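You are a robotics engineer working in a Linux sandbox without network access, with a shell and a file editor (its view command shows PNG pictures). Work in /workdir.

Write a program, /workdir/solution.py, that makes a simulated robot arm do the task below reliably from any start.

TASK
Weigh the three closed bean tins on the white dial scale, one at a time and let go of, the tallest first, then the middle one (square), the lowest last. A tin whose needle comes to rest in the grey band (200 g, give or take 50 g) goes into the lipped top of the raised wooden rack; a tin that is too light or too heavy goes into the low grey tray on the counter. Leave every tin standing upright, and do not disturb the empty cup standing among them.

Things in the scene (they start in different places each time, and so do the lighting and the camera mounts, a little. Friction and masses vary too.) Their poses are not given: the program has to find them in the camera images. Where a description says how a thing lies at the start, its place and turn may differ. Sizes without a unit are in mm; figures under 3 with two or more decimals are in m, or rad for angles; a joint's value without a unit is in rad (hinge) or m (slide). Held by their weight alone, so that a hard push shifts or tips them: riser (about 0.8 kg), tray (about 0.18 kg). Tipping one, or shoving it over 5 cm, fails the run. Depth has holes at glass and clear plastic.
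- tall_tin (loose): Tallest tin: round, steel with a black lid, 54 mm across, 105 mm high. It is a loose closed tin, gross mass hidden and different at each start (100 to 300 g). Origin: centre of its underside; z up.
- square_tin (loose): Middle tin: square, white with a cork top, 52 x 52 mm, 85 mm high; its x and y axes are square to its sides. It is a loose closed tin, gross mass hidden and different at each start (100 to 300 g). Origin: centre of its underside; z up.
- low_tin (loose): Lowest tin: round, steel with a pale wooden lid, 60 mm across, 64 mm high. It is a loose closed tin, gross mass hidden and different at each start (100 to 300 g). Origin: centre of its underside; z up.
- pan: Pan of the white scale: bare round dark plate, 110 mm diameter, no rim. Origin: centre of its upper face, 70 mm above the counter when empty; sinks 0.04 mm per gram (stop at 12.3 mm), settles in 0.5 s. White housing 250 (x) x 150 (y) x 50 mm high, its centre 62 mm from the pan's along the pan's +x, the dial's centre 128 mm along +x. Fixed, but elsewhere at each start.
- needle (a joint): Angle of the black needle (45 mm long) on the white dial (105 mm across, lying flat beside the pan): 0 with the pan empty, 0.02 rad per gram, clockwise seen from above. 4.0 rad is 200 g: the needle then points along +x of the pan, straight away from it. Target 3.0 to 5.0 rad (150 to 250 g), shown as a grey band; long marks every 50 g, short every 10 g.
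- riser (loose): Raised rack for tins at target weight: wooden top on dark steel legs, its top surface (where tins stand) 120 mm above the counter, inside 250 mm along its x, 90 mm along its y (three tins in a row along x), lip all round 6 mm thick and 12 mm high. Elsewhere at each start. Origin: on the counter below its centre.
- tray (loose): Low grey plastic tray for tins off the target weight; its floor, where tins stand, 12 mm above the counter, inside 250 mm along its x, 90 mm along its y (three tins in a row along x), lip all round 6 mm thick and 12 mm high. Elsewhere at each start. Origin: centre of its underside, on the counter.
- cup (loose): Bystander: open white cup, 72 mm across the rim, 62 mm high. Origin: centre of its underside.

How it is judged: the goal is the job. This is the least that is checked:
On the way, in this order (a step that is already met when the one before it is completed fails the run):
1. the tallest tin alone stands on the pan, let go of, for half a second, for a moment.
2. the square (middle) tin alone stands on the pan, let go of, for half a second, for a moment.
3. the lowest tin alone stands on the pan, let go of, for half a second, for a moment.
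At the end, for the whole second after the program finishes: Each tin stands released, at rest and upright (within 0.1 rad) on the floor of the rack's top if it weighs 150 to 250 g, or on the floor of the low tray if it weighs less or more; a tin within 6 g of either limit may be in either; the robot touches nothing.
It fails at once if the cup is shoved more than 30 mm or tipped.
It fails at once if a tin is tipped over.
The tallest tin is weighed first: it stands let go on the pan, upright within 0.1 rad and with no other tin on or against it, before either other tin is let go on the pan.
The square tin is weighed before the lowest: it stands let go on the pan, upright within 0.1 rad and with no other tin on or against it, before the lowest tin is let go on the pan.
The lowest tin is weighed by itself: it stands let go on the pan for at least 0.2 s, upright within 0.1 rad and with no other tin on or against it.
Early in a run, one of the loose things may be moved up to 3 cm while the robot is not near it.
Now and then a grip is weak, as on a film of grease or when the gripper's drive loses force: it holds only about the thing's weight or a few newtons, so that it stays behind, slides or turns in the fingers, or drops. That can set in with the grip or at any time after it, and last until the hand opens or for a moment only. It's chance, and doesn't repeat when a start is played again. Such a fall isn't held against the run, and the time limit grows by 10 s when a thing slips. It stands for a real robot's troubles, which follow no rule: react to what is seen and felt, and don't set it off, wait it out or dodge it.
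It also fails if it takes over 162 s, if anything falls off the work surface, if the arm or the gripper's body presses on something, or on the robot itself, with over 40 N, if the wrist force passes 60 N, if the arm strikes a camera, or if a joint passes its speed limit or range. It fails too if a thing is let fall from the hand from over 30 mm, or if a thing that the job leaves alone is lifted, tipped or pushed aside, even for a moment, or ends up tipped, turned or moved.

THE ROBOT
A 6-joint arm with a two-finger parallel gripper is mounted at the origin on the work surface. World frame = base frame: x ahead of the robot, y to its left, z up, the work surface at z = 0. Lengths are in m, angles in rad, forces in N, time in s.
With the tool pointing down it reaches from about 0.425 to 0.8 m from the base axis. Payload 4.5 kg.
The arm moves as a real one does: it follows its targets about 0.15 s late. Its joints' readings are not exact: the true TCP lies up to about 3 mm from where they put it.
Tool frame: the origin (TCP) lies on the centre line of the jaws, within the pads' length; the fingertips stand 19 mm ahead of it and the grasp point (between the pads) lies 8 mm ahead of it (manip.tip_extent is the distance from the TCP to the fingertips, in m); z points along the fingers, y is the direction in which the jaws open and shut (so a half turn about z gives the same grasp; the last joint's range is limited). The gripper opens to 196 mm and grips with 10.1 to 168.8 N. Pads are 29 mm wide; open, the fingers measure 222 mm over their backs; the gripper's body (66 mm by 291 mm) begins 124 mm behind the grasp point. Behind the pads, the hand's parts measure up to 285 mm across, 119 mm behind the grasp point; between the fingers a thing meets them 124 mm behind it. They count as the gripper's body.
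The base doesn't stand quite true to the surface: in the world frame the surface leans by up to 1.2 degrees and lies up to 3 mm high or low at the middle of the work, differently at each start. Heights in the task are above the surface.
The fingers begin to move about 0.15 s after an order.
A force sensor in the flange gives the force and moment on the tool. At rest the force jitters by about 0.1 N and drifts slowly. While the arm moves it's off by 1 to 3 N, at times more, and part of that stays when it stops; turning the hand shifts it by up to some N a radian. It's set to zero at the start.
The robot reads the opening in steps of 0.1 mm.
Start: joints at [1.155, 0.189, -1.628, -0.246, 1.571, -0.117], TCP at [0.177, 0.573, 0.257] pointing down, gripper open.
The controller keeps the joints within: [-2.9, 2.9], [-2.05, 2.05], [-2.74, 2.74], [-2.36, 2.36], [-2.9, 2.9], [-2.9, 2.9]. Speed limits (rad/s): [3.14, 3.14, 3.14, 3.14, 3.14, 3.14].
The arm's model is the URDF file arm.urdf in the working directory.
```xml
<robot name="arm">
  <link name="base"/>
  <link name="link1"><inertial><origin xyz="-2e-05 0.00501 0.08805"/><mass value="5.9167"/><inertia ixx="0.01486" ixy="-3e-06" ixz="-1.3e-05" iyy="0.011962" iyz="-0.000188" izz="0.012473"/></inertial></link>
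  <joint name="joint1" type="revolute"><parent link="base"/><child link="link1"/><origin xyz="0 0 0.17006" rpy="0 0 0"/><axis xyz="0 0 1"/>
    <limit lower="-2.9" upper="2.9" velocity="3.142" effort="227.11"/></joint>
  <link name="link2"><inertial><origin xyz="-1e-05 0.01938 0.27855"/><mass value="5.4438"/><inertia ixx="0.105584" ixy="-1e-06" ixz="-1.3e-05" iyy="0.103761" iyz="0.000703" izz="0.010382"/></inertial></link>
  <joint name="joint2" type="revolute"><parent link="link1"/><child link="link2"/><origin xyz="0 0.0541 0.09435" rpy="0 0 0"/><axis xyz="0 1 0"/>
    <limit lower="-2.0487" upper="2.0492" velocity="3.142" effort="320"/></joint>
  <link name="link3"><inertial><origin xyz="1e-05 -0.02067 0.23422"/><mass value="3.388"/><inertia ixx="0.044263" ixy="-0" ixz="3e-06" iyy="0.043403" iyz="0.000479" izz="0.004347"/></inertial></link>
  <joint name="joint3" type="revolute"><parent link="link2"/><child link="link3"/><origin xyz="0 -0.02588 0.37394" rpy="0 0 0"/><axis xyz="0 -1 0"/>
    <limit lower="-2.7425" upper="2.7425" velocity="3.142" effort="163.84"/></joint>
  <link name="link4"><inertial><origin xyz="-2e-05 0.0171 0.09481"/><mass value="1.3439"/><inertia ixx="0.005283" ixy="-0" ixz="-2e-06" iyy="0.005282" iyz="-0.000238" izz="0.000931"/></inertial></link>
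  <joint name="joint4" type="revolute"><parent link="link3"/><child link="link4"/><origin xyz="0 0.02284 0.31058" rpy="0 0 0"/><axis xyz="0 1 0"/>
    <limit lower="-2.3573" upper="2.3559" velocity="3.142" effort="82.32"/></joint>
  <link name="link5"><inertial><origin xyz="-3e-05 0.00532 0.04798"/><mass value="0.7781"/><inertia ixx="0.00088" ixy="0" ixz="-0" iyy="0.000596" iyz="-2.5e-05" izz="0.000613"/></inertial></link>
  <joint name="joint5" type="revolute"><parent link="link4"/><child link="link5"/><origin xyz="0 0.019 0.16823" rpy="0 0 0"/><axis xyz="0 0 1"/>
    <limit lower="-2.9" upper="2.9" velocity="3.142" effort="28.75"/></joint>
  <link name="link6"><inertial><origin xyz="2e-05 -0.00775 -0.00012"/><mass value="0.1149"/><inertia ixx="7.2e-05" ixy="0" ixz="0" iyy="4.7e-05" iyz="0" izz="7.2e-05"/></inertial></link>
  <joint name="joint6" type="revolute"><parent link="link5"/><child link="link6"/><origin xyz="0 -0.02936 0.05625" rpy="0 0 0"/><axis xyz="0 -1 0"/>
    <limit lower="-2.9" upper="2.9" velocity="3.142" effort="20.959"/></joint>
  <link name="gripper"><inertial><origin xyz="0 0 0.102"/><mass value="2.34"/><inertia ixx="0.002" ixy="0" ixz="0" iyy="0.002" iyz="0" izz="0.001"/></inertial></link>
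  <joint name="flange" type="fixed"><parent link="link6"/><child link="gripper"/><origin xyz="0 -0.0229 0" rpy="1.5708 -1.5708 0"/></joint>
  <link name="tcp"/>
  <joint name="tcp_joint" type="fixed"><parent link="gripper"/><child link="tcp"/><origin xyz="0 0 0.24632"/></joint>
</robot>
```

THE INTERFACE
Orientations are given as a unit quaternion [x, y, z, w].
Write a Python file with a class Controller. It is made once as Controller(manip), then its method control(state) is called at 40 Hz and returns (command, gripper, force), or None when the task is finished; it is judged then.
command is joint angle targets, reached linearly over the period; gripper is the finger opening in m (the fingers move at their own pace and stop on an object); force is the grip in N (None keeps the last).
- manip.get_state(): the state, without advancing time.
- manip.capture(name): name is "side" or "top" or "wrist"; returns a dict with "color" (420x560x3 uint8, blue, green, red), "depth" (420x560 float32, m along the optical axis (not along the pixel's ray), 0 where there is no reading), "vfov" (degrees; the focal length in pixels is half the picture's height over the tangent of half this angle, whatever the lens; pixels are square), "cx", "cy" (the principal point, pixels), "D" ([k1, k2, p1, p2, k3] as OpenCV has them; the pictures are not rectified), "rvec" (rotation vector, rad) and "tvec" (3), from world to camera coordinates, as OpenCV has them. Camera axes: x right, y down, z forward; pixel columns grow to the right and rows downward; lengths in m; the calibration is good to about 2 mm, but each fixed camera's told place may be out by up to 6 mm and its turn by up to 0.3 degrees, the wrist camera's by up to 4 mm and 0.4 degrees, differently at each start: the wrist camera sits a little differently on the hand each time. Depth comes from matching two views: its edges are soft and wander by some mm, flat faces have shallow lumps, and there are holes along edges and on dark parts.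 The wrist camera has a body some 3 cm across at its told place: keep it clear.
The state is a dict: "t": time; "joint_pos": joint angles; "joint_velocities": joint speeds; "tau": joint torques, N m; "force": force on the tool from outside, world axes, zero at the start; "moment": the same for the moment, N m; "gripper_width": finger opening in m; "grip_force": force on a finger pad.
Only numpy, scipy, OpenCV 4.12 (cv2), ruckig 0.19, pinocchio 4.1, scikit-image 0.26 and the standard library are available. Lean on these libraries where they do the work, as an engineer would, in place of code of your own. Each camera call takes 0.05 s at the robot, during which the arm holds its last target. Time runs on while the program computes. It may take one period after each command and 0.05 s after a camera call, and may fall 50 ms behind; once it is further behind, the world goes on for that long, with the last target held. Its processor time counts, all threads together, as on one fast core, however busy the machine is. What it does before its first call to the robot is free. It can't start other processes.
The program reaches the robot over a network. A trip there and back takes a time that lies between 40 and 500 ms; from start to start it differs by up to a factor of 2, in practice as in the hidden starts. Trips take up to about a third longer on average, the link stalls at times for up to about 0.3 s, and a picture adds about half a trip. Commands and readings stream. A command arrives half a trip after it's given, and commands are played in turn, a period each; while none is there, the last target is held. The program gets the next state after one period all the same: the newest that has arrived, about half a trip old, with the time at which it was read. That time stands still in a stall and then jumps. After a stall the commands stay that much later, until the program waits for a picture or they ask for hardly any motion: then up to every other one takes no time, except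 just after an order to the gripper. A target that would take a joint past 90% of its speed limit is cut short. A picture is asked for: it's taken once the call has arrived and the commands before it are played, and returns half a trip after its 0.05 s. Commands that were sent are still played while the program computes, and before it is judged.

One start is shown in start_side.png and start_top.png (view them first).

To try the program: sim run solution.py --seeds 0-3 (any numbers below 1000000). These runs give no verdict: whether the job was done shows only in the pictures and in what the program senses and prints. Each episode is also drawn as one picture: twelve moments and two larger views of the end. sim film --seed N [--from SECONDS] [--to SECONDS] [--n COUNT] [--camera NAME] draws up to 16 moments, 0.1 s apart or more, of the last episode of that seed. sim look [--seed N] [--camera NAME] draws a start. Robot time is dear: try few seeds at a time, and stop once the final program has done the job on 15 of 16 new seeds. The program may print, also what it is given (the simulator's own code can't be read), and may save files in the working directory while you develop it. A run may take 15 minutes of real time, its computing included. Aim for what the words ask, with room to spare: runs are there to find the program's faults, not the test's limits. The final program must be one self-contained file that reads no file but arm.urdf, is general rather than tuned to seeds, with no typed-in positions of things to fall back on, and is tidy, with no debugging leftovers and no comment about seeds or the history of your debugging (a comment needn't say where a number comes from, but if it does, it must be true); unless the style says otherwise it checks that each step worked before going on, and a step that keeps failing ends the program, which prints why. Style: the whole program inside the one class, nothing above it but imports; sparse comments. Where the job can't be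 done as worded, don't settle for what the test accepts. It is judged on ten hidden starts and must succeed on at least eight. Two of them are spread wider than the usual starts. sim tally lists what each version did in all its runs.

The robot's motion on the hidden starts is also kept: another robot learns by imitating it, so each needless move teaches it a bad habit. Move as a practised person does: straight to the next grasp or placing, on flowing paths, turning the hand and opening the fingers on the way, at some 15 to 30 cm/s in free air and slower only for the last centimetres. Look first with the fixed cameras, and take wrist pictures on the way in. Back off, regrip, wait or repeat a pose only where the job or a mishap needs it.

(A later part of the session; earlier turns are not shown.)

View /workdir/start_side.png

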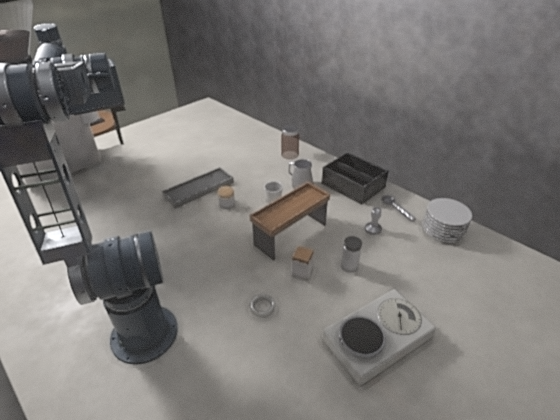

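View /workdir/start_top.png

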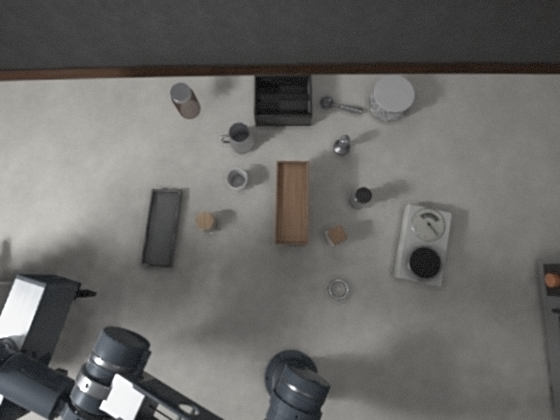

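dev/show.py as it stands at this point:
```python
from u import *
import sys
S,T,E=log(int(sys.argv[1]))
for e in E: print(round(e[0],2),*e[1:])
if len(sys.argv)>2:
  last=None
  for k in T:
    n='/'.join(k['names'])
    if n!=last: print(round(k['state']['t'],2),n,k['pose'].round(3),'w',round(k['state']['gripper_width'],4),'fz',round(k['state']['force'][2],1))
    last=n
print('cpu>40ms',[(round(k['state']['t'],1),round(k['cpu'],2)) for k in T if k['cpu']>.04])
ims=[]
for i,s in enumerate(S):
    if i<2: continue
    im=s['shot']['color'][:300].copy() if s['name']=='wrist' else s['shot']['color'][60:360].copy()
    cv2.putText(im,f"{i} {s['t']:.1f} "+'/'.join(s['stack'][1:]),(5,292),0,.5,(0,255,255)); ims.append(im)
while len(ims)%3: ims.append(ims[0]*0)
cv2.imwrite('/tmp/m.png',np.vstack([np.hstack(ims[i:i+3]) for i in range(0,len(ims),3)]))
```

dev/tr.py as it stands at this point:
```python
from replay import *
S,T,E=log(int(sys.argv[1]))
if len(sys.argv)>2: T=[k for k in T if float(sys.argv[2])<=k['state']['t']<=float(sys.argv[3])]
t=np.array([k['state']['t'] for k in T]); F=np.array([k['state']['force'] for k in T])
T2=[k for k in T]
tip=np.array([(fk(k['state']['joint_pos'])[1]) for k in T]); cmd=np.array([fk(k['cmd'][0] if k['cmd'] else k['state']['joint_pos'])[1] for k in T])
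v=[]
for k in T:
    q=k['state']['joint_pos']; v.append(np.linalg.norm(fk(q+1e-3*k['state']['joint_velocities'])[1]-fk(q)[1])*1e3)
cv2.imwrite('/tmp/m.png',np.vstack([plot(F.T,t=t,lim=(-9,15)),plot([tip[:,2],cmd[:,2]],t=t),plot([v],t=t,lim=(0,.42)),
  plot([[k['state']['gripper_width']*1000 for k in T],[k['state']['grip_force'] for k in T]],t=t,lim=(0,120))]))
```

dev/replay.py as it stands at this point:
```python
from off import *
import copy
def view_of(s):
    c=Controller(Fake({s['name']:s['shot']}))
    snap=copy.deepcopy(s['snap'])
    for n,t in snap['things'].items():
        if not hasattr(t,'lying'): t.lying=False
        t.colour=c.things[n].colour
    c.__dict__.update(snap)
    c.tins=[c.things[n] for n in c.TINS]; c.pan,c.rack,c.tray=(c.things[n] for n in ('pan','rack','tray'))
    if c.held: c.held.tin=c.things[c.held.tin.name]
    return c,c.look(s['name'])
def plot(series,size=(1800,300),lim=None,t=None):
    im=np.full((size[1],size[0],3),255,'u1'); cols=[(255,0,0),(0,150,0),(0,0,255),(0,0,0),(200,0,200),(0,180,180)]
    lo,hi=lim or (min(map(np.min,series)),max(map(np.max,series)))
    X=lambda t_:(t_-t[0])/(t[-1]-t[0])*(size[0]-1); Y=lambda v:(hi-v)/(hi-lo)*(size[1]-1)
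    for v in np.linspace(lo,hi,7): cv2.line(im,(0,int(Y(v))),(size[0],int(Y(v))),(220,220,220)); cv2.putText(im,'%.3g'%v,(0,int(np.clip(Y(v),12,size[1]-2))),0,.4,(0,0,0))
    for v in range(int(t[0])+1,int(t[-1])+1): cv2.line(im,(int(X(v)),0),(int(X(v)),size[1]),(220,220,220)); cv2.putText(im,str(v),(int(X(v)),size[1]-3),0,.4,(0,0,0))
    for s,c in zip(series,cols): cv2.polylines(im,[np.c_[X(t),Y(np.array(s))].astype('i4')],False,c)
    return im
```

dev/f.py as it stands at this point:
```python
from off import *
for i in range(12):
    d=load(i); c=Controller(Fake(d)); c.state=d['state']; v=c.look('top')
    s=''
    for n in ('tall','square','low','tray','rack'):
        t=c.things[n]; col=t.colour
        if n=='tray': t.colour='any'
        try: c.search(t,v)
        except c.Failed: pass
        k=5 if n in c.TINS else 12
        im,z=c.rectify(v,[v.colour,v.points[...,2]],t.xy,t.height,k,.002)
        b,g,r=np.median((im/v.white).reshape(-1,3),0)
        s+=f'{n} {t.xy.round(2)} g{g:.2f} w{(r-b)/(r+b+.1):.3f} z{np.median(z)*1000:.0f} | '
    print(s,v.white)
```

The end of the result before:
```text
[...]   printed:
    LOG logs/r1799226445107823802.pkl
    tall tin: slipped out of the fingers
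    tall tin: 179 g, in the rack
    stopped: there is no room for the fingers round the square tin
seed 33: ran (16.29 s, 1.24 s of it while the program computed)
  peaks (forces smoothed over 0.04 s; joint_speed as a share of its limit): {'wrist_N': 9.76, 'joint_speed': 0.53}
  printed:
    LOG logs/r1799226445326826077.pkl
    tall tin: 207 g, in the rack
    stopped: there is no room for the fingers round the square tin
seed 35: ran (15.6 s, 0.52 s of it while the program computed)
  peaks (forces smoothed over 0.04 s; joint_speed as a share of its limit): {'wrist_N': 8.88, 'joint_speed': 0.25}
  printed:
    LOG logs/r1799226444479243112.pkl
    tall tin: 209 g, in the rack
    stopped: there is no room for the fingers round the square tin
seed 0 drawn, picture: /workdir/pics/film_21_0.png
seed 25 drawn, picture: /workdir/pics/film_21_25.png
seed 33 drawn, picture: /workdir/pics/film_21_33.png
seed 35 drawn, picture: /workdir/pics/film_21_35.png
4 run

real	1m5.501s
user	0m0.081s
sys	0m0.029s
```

```bash
cd /workdir; for s in 25 33 35 0; do echo == $s; python3 dev/show.py $s v; cp /tmp/m.png /tmp/m$s.png; done
```

View /workdir/pics/film_21_0.png

View /tmp/m0.png

```text
== 25
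0.0 locate rack top True 0.86 [ 0.534  -0.002  -0.0108] moved [  2.  -2. -40.]
0.0 locate tray top True 0.79 [ 0.428  -0.454   0.0492] moved [ 0. -6. 20.]
0.0 locate scale top True 0.91 [0.436  0.396  0.1692] moved [  0.  -4. -60.]
0.0 locate tall top True 0.84 [ 0.414 -0.235  0.   ] moved [ 2. -3.  0.]
0.0 locate square top True 0.5 [ 0.582   0.263  -0.0687] moved [ -2.    3.  -83.3]
0.0 locate low top True 0.42 [ 0.513 -0.063  0.   ] moved [ 1. -3.  0.]
0.0 locate pan top True 0.82 [0.374 0.39  0.   ] moved [-62.  -6.   0.]
0.0 grasp tall [ 0.414 -0.235  0.047  0.484  0.   ] 0.086
4.27 locate tall wrist True 0.78 [ 0.423 -0.237  0.   ] moved [ 9. -2.  0.]
4.27 grasp tall [ 0.423 -0.237  0.047  0.484  0.   ] 0.086
9.15 hold [ 0.   0.  47.3  0. ] [-1.4  0.  47.8  0. ]
9.15 locate pan wrist True 0.46 [0.381  0.394  0.1692] moved [7. 4. 0.]
9.15 dial 313.16241336779547
11.42 dial 177.46306402523632
11.65 dial 177.89939633823494
11.65 locate tall wrist True 0.5 [0.3823 0.3958 0.4192] moved [ 1.3  1.8 -0. ]
13.43 locate tall wrist True 0.73 [0.3933 0.3658 0.4192] moved [ 11. -30.   0.]
13.43 grasp tall [0.393 0.366 0.11  0.254 0.   ] 0.086
14.16 locate tall wrist True 0.89 [0.3943 0.3638 0.4192] moved [ 1. -2.  0.]
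14.16 grasp tall [0.394 0.364 0.11  0.254 0.   ] 0.086
17.72 hold [ 0.   0.  47.2  0. ] [-1.9  0.  47.8  0. ]
17.72 locate rack wrist True 0.77 [ 0.546   0.     -0.0308] moved [ 12.   2. -20.]
19.6 locate tall wrist True 0.56 [ 0.471   0.0036 -0.0308] moved [ 3.   1.2 -0. ]
0.0 sort/pick/travel/follow [ 0.172  0.572  0.24   1.272 -0.011] w 0.1965 fz 0.0
4.27 sort/pick/follow [ 0.414 -0.235  0.114  0.484 -0.   ] w 0.086 fz -0.2
5.35 sort/pick/close/wait/follow [ 0.423 -0.237  0.047  0.484  0.   ] w 0.086 fz -0.9
5.78 sort/put/travel/follow [ 0.423 -0.237  0.047  0.484  0.   ] w 0.0536 fz 1.8
9.15 sort/put/set_down/follow [0.374 0.39  0.157 0.419 0.   ] w 0.0536 fz -1.4
10.19 sort/put/release/wait/follow [0.382 0.395 0.111 0.419 0.   ] w 0.0536 fz 1.8
10.52 sort/weigh/wait/follow [0.382 0.395 0.111 0.419 0.   ] w 0.0703 fz 0.6
11.65 sort/regrip/close/wait/follow [0.382 0.395 0.111 0.419 0.   ] w 0.078 fz 0.7
12.16 sort/put/travel/follow [0.382 0.395 0.111 0.419 0.   ] w 0.0536 fz 0.4
12.93 sort/recover/wait/follow [0.396 0.32  0.207 0.339 0.   ] w 0.0418 fz 0.3
13.43 sort/pick/travel/follow [0.396 0.32  0.206 0.339 0.   ] w 0.0558 fz 0.4
14.16 sort/pick/follow [0.393 0.365 0.185 0.254 0.   ] w 0.086 fz 0.5
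15.22 sort/pick/close/wait/follow [0.394 0.364 0.11  0.254 0.   ] w 0.086 fz -0.1
15.64 sort/put/travel/follow [0.394 0.364 0.11  0.254 0.   ] w 0.0536 fz 0.6
17.72 sort/put/set_down/follow [ 0.456 -0.001  0.213 -0.011  0.   ] w 0.0536 fz -0.5
19.27 sort/put/release/wait/follow [ 0.47   0.002  0.168 -0.031  0.   ] w 0.0536 fz 5.8
19.6  [ 0.47   0.002  0.168 -0.031  0.   ] w 0.0703 fz 0.4
cpu>40ms [(0.0, 0.86), (4.3, 0.13), (5.8, 0.09), (9.2, 0.08), (11.4, 0.05), (11.7, 0.13), (13.4, 0.05), (14.2, 0.07), (15.6, 0.07), (17.7, 0.3), (19.6, 0.32)]
== 33
0.0 locate rack top True 0.94 [ 0.54    0.084  -0.0508] moved [  0.  -4. -80.]
0.0 locate tray top True 0.81 [ 0.482  -0.422  -0.0108] moved [ -2.  -6. -40.]
0.0 locate scale top True 0.91 [ 0.42    0.33   -0.1508] moved [ 0.  2. 20.]
0.0 locate tall top True 0.47 [0.495 0.149 0.   ] moved [-1.  1.  0.]
0.0 locate square top True 0.64 [0.581  0.192  0.3313] moved [  1.    0.  -83.3]
0.0 locate low top True 0.72 [ 0.66  -0.202  0.   ] moved [ 0. -2.  0.]
0.0 locate pan top True 0.58 [0.363 0.342 0.   ] moved [-57.  12.   0.]
0.0 grasp tall [0.495 0.14  0.049 1.608 0.5  ] 0.076
3.05 locate tall wrist True 0.73 [0.5057 0.1685 0.    ] moved [10.7 19.5  0. ]
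3.05 locate square wrist True 0.83 [0.5845 0.1938 0.2361] moved [  3.5   1.8 -95.2]
3.05 locate rack wrist False 0.04 [ 0.54    0.084  -0.0508] moved [0. 0. 0.]
3.05 grasp tall [0.506 0.168 0.047 1.608 0.   ] 0.068
4.53 locate tall wrist True 0.88 [0.5067 0.1675 0.    ] moved [ 1. -1.  0.]
4.53 locate square wrist True 0.84 [0.5845 0.1928 0.2361] moved [ 0. -1.  0.]
4.53 locate rack wrist False 0.02 [ 0.54    0.084  -0.0508] moved [0. 0. 0.]
4.53 grasp tall [0.507 0.167 0.047 1.608 0.   ] 0.068
8.52 hold [-0.   0.  47.2 -0. ] [-0.1  0.  47.5 -0. ]
8.52 locate pan wrist True 0.28 [ 0.359   0.344  -0.1508] moved [-4.  2.  0.]
8.52 dial 314.862363190958
10.7 dial 207.21127724827264
10.92 dial 207.6476095612712
10.92 locate tall wrist True 0.36 [0.359  0.343  0.5992] moved [ 0. -1.  0.]
13.12 hold [-0.7  0.  48.8 -0. ] [ 0.1  0.  48.6 -0. ]
13.12 locate rack wrist True 0.75 [ 0.546   0.084  -0.0708] moved [  6.   0. -20.]
14.78 locate tall wrist True 0.44 [ 0.4692  0.0915 -0.0708] moved [1. 2. 0.]
0.0 sort/pick/travel/follow [ 0.173  0.572  0.233  1.272 -0.009] w 0.1965 fz 0.0
4.53 sort/pick/follow [0.506 0.168 0.161 1.608 0.001] w 0.0681 fz 0.4
6.09 sort/pick/close/wait/follow [ 0.507  0.167  0.047  1.608 -0.   ] w 0.068 fz -1.1
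6.43 sort/pick/slide_out/follow [ 0.507  0.167  0.047  1.608 -0.   ] w 0.0536 fz 1.4
6.87 sort/put/travel/follow [ 0.507  0.177  0.048  1.608 -0.   ] w 0.0536 fz 2.7
8.52 sort/put/set_down/follow [ 0.363  0.342  0.157  0.601 -0.   ] w 0.0536 fz -3.0
9.47 sort/put/release/wait/follow [ 0.359  0.344  0.111  0.599 -0.   ] w 0.0536 fz 1.3
9.8 sort/weigh/wait/follow [ 0.359  0.344  0.111  0.599 -0.   ] w 0.0716 fz 0.3
10.92 sort/regrip/close/wait/follow [ 0.359  0.344  0.111  0.599 -0.   ] w 0.078 fz 0.2
11.42 sort/put/travel/follow [ 0.359  0.344  0.111  0.599 -0.   ] w 0.0536 fz 0.0
13.12 sort/put/set_down/follow [ 0.463  0.088  0.214 -0.051 -0.   ] w 0.0536 fz -2.3
14.47 sort/put/release/wait/follow [ 0.468  0.09   0.169 -0.071 -0.   ] w 0.0536 fz 3.8
14.78  [ 0.468  0.09   0.169 -0.071 -0.   ] w 0.0703 fz -0.5
cpu>40ms [(0.0, 1.03), (3.0, 0.59), (4.5, 0.45), (8.5, 0.08), (10.9, 0.08), (13.1, 0.19), (14.8, 0.13)]
== 35
0.0 locate rack top True 0.83 [0.538  0.008  0.0892] moved [-2.  0. 60.]
0.0 locate tray top True 0.82 [0.532  0.444  0.0892] moved [ 0.  4. 60.]
0.0 locate scale top True 0.93 [ 0.444  -0.362  -0.1108] moved [ 0. -2. 60.]
0.0 locate tall top True 0.88 [ 0.503 -0.176  0.   ] moved [ 3. -4.  0.]
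0.0 locate square top True 0.33 [ 0.561  -0.049   0.2479] moved [   1.    -1.  -166.7]
0.0 locate low top True 0.18 [0.566 0.254 0.   ] moved [2. 2. 0.]
0.0 locate pan top True 0.93 [ 0.382 -0.36   0.   ] moved [-62.   2.   0.]
0.0 grasp tall [ 0.503 -0.176  0.047  0.581  0.   ] 0.086
4.18 locate tall wrist True 0.89 [ 0.506 -0.18   0.   ] moved [ 3. -4.  0.]
4.18 locate square wrist True 0.75 [ 0.565  -0.055   0.2479] moved [ 4. -6.  0.]
4.18 grasp tall [ 0.506 -0.18   0.047  0.581  0.   ] 0.086
7.48 hold [-0.   0.  47.2 -0. ] [-0.7  0.  47.3 -0. ]
7.48 locate pan wrist True 0.21 [ 0.38   -0.362  -0.1108] moved [-2. -2.  0.]
7.48 dial 315.11543635908185
9.59 dial 209.1473112863616
9.82 dial 209.58364359936016
9.82 locate tall wrist True 0.49 [ 0.3806 -0.3615  0.3892] moved [ 0.6  0.5 -0. ]
12.43 hold [ 0.  -0.  48.6 -0. ] [-0.6 -0.  48.4 -0. ]
12.43 locate rack wrist True 0.75 [0.542  0.01   0.0892] moved [4. 2. 0.]
14.09 locate tall wrist True 0.5 [0.4661 0.0044 0.0892] moved [ 1.8  1.3 -0. ]
0.0 sort/pick/travel/follow [0.176 0.576 0.222 1.272 0.011] w 0.1965 fz 0.0
4.18 sort/pick/follow [ 0.503 -0.176  0.132  0.581  0.   ] w 0.086 fz 0.1
5.56 sort/pick/close/wait/follow [ 0.506 -0.18   0.047  0.581 -0.   ] w 0.086 fz -0.7
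5.98 sort/put/travel/follow [ 0.506 -0.18   0.047  0.581 -0.   ] w 0.0536 fz 1.0
7.48 sort/put/set_down/follow [ 0.382 -0.36   0.157  0.389 -0.   ] w 0.0536 fz -1.5
8.37 sort/put/release/wait/follow [ 0.381 -0.362  0.11   0.389 -0.   ] w 0.0536 fz 1.5
8.69 sort/weigh/wait/follow [ 0.381 -0.362  0.11   0.389 -0.   ] w 0.0703 fz 0.3
9.82 sort/regrip/close/wait/follow [ 0.381 -0.362  0.11   0.389 -0.   ] w 0.078 fz 0.6
10.36 sort/put/travel/follow [ 0.381 -0.362  0.11   0.389 -0.   ] w 0.0536 fz 0.5
12.43 sort/put/set_down/follow [ 0.46   0.001  0.214  0.089 -0.   ] w 0.0536 fz -2.3
13.77 sort/put/release/wait/follow [ 0.465  0.003  0.169  0.089 -0.   ] w 0.0536 fz 5.8
14.09  [ 0.465  0.003  0.169  0.089 -0.   ] w 0.0703 fz -0.3
cpu>40ms [(0.0, 0.92), (4.2, 0.26), (7.5, 0.07), (9.8, 0.09), (12.4, 0.18), (14.1, 0.13)]
== 0
0.0 locate rack top True 0.92 [ 0.468   0.076  -0.0908] moved [ 0.  4. 80.]
0.0 locate tray top True 0.83 [ 0.638  -0.228   0.0292] moved [ 2. -4.  0.]
0.0 locate scale top True 0.92 [ 0.502   0.406  -0.0908] moved [ 2. -2. 80.]
0.0 locate tall top True 0.31 [0.515 0.125 0.   ] moved [-1.  1.  0.]
0.0 locate square top True 0.65 [ 0.426   0.161  -0.2687] moved [  2.    1.  -83.3]
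0.0 locate low top True 0.71 [ 0.661 -0.055  0.   ] moved [1. 1. 0.]
0.0 locate pan top True 0.6 [0.446 0.416 0.   ] moved [-56.  10.   0.]
0.0 grasp tall [0.512 0.112 0.053 1.376 0.85 ] 0.076
3.15 locate tall wrist True 0.82 [0.5118 0.1312 0.    ] moved [-3.2  6.2  0. ]
3.15 locate square wrist True 0.85 [ 0.4223  0.1668 -0.2555] moved [-3.7  5.8 13.3]
3.15 locate rack wrist True 0.14 [ 0.464   0.08   -0.0908] moved [-4.  4.  0.]
3.15 grasp tall [0.509 0.118 0.053 1.376 0.85 ] 0.076
7.67 hold [ 49.    0.   25.1 850. ] [ 52.6   0.   28.6 850. ]
7.67 locate pan wrist True 0.67 [ 0.439   0.417  -0.0908] moved [-7.  1.  0.]
7.67 dial nan
10.59 dial 178.79984203395787
10.83 dial 178.79984203395787
10.83 locate tall wrist True 0.44 [ 0.434   0.418  -0.0908] moved [-5.  1.  0.]
0.0 sort/pick/travel/follow [0.176 0.576 0.225 1.272 0.013] w 0.1965 fz 0.0
3.15 sort/pick/follow [0.526 0.182 0.118 1.376 0.849] w 0.076 fz -7.7
4.53 sort/pick/close/wait/follow [0.509 0.118 0.053 1.376 0.85 ] w 0.076 fz -6.3
4.91 sort/pick/slide_out/follow [0.509 0.118 0.053 1.376 0.85 ] w 0.0536 fz -5.9
5.61 sort/put/travel/follow [0.513 0.16  0.054 1.376 0.85 ] w 0.0536 fz -7.0
7.67 sort/put/set_down/follow [ 0.432  0.417  0.163 -0.089  0.85 ] w 0.0536 fz -6.4
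8.59 sort/put/release/wait/follow [ 0.426  0.418  0.121 -0.091  0.85 ] w 0.0536 fz -8.7
8.92 sort/weigh/shift/follow [ 0.426  0.418  0.121 -0.091  0.85 ] w 0.0705 fz -5.2
10.44 sort/weigh/wait/follow [ 0.439  0.417  0.117 -0.091  0.   ] w 0.078 fz -0.4
10.83 sort/regrip/close/wait/follow [ 0.439  0.417  0.117 -0.091  0.   ] w 0.078 fz 0.4
11.38 sort/put/travel/follow [ 0.439  0.417  0.117 -0.091  0.   ] w 0.0536 fz -0.3
cpu>40ms [(0.0, 1.05), (3.1, 0.37), (5.6, 0.05), (7.7, 0.16), (10.6, 0.07), (10.8, 0.12)]
```

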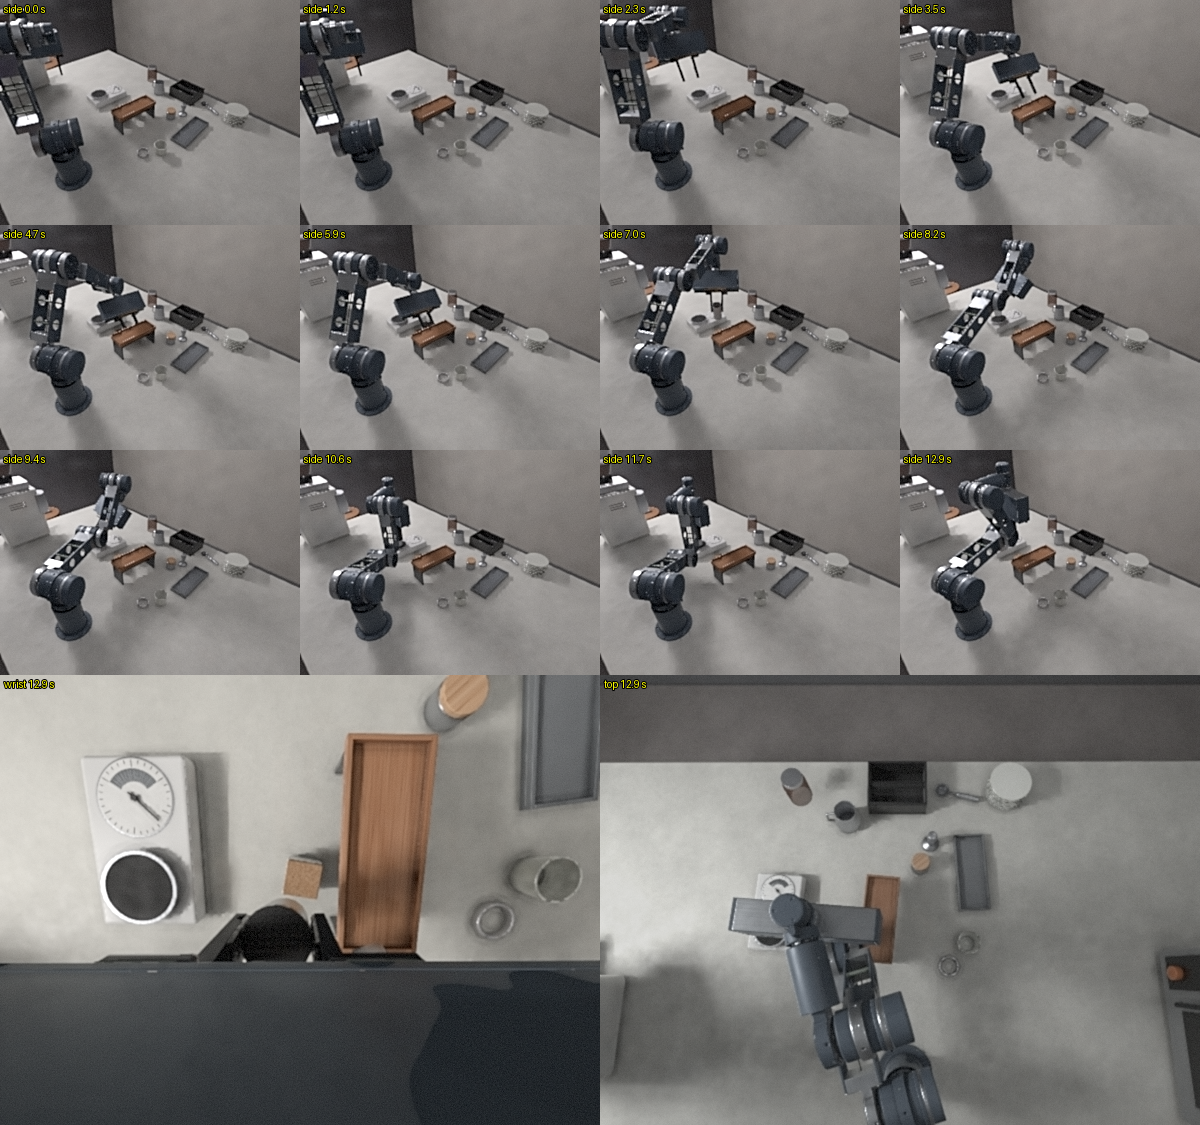

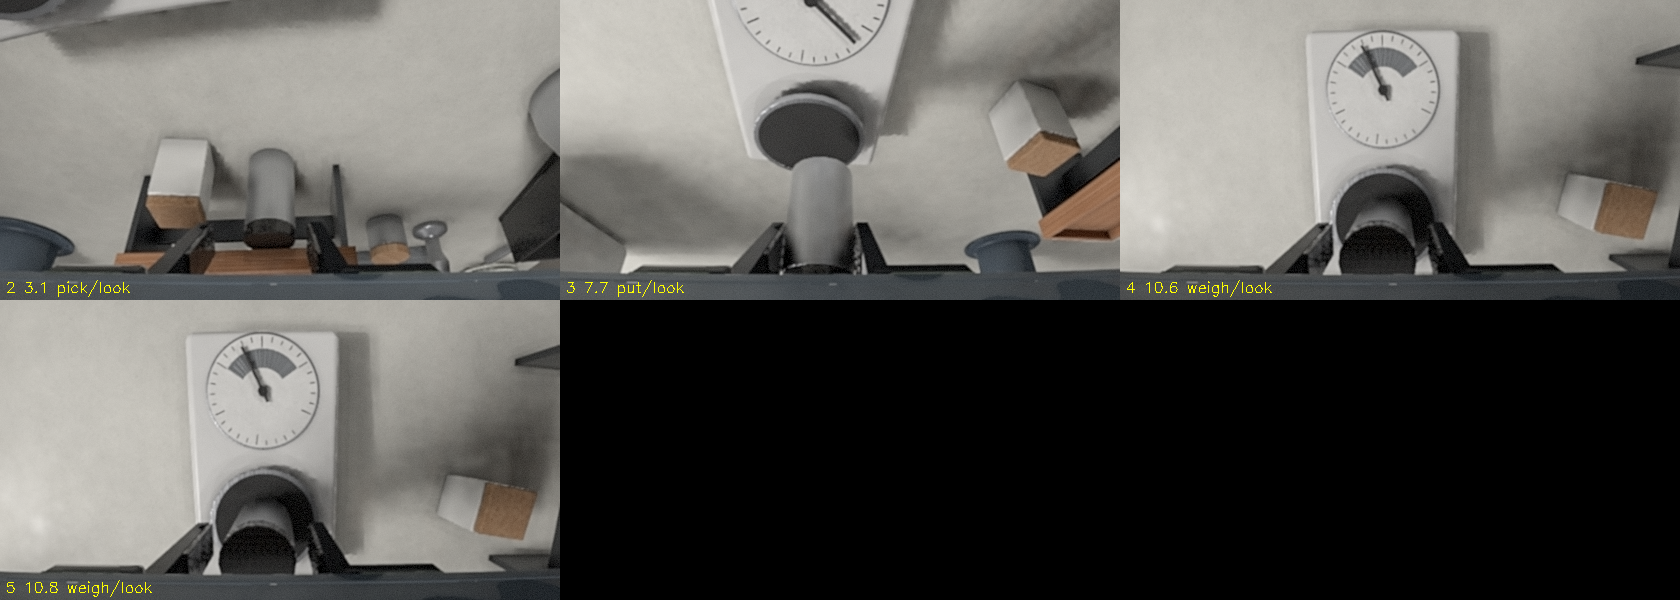

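```bash
cd /workdir; python3 dev/tr.py 25 10 17; cat > dev/f.py <<'E'
from replay import *
for seed in (35,25,33,0,1,2,5):
    S,T,E=log(seed)
    c,v=view_of(S[1]); c2,_=view_of(S[2]); s=''
    for n in ('tall','square','low','pan','rack'):
        t=c2.things[n]
        im,z=c.rectify(v,[v.colour,v.points[...,2]],t.xy,t.height,6,.002)
        b,g,r=np.median((im/v.white).reshape(-1,3),0)
        s+=f'{n} g{g:.2f} w{(r-b)/(r+b+.1):.3f} z{np.median(z)*1000:.0f} | '
    print(seed,s,v.white)
E
python3 dev/f.py
```

View /tmp/m.png

```text
35 tall g0.43 w0.000 z105 | square g0.48 w0.130 z87 | low g0.88 w0.112 z63 | pan g0.37 w0.000 z70 | rack g0.70 w0.170 z120 |  [119. 120. 119.]
25 tall g0.47 w0.000 z104 | square g0.89 w0.143 z85 | low g0.59 w0.137 z63 | pan g0.49 w-0.007 z69 | rack g0.75 w0.152 z118 |  [124. 123. 124.]
33 tall g0.43 w0.017 z106 | square g0.81 w0.160 z84 | low g0.86 w0.159 z66 | pan g0.32 w-0.007 z69 | rack g0.73 w0.200 z121 |  [122. 127. 124.]
0 tall g0.47 w0.189 z116 | square g0.77 w0.167 z85 | low g0.97 w0.151 z65 | pan g0.43 w-0.011 z69 | rack g0.72 w0.199 z119 |  [116. 120. 119.]
1 tall g0.38 w0.004 z102 | square g0.79 w0.192 z83 | low g0.95 w0.165 z64 | pan g0.30 w0.003 z70 | rack g0.55 w0.213 z121 |  [127. 128. 126.]
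2 tall g0.33 w-0.004 z105 | square g0.69 w0.190 z85 | low g0.56 w0.177 z67 | pan g0.28 w0.007 z69 | rack g0.71 w0.199 z119 |  [117. 116. 115.]
5 tall g0.38 w-0.006 z106 | square g0.74 w0.178 z83 | low g0.88 w0.144 z64 | pan g0.25 w-0.011 z1233 | rack g0.59 w0.179 z119 |  [116. 117. 115.]
```

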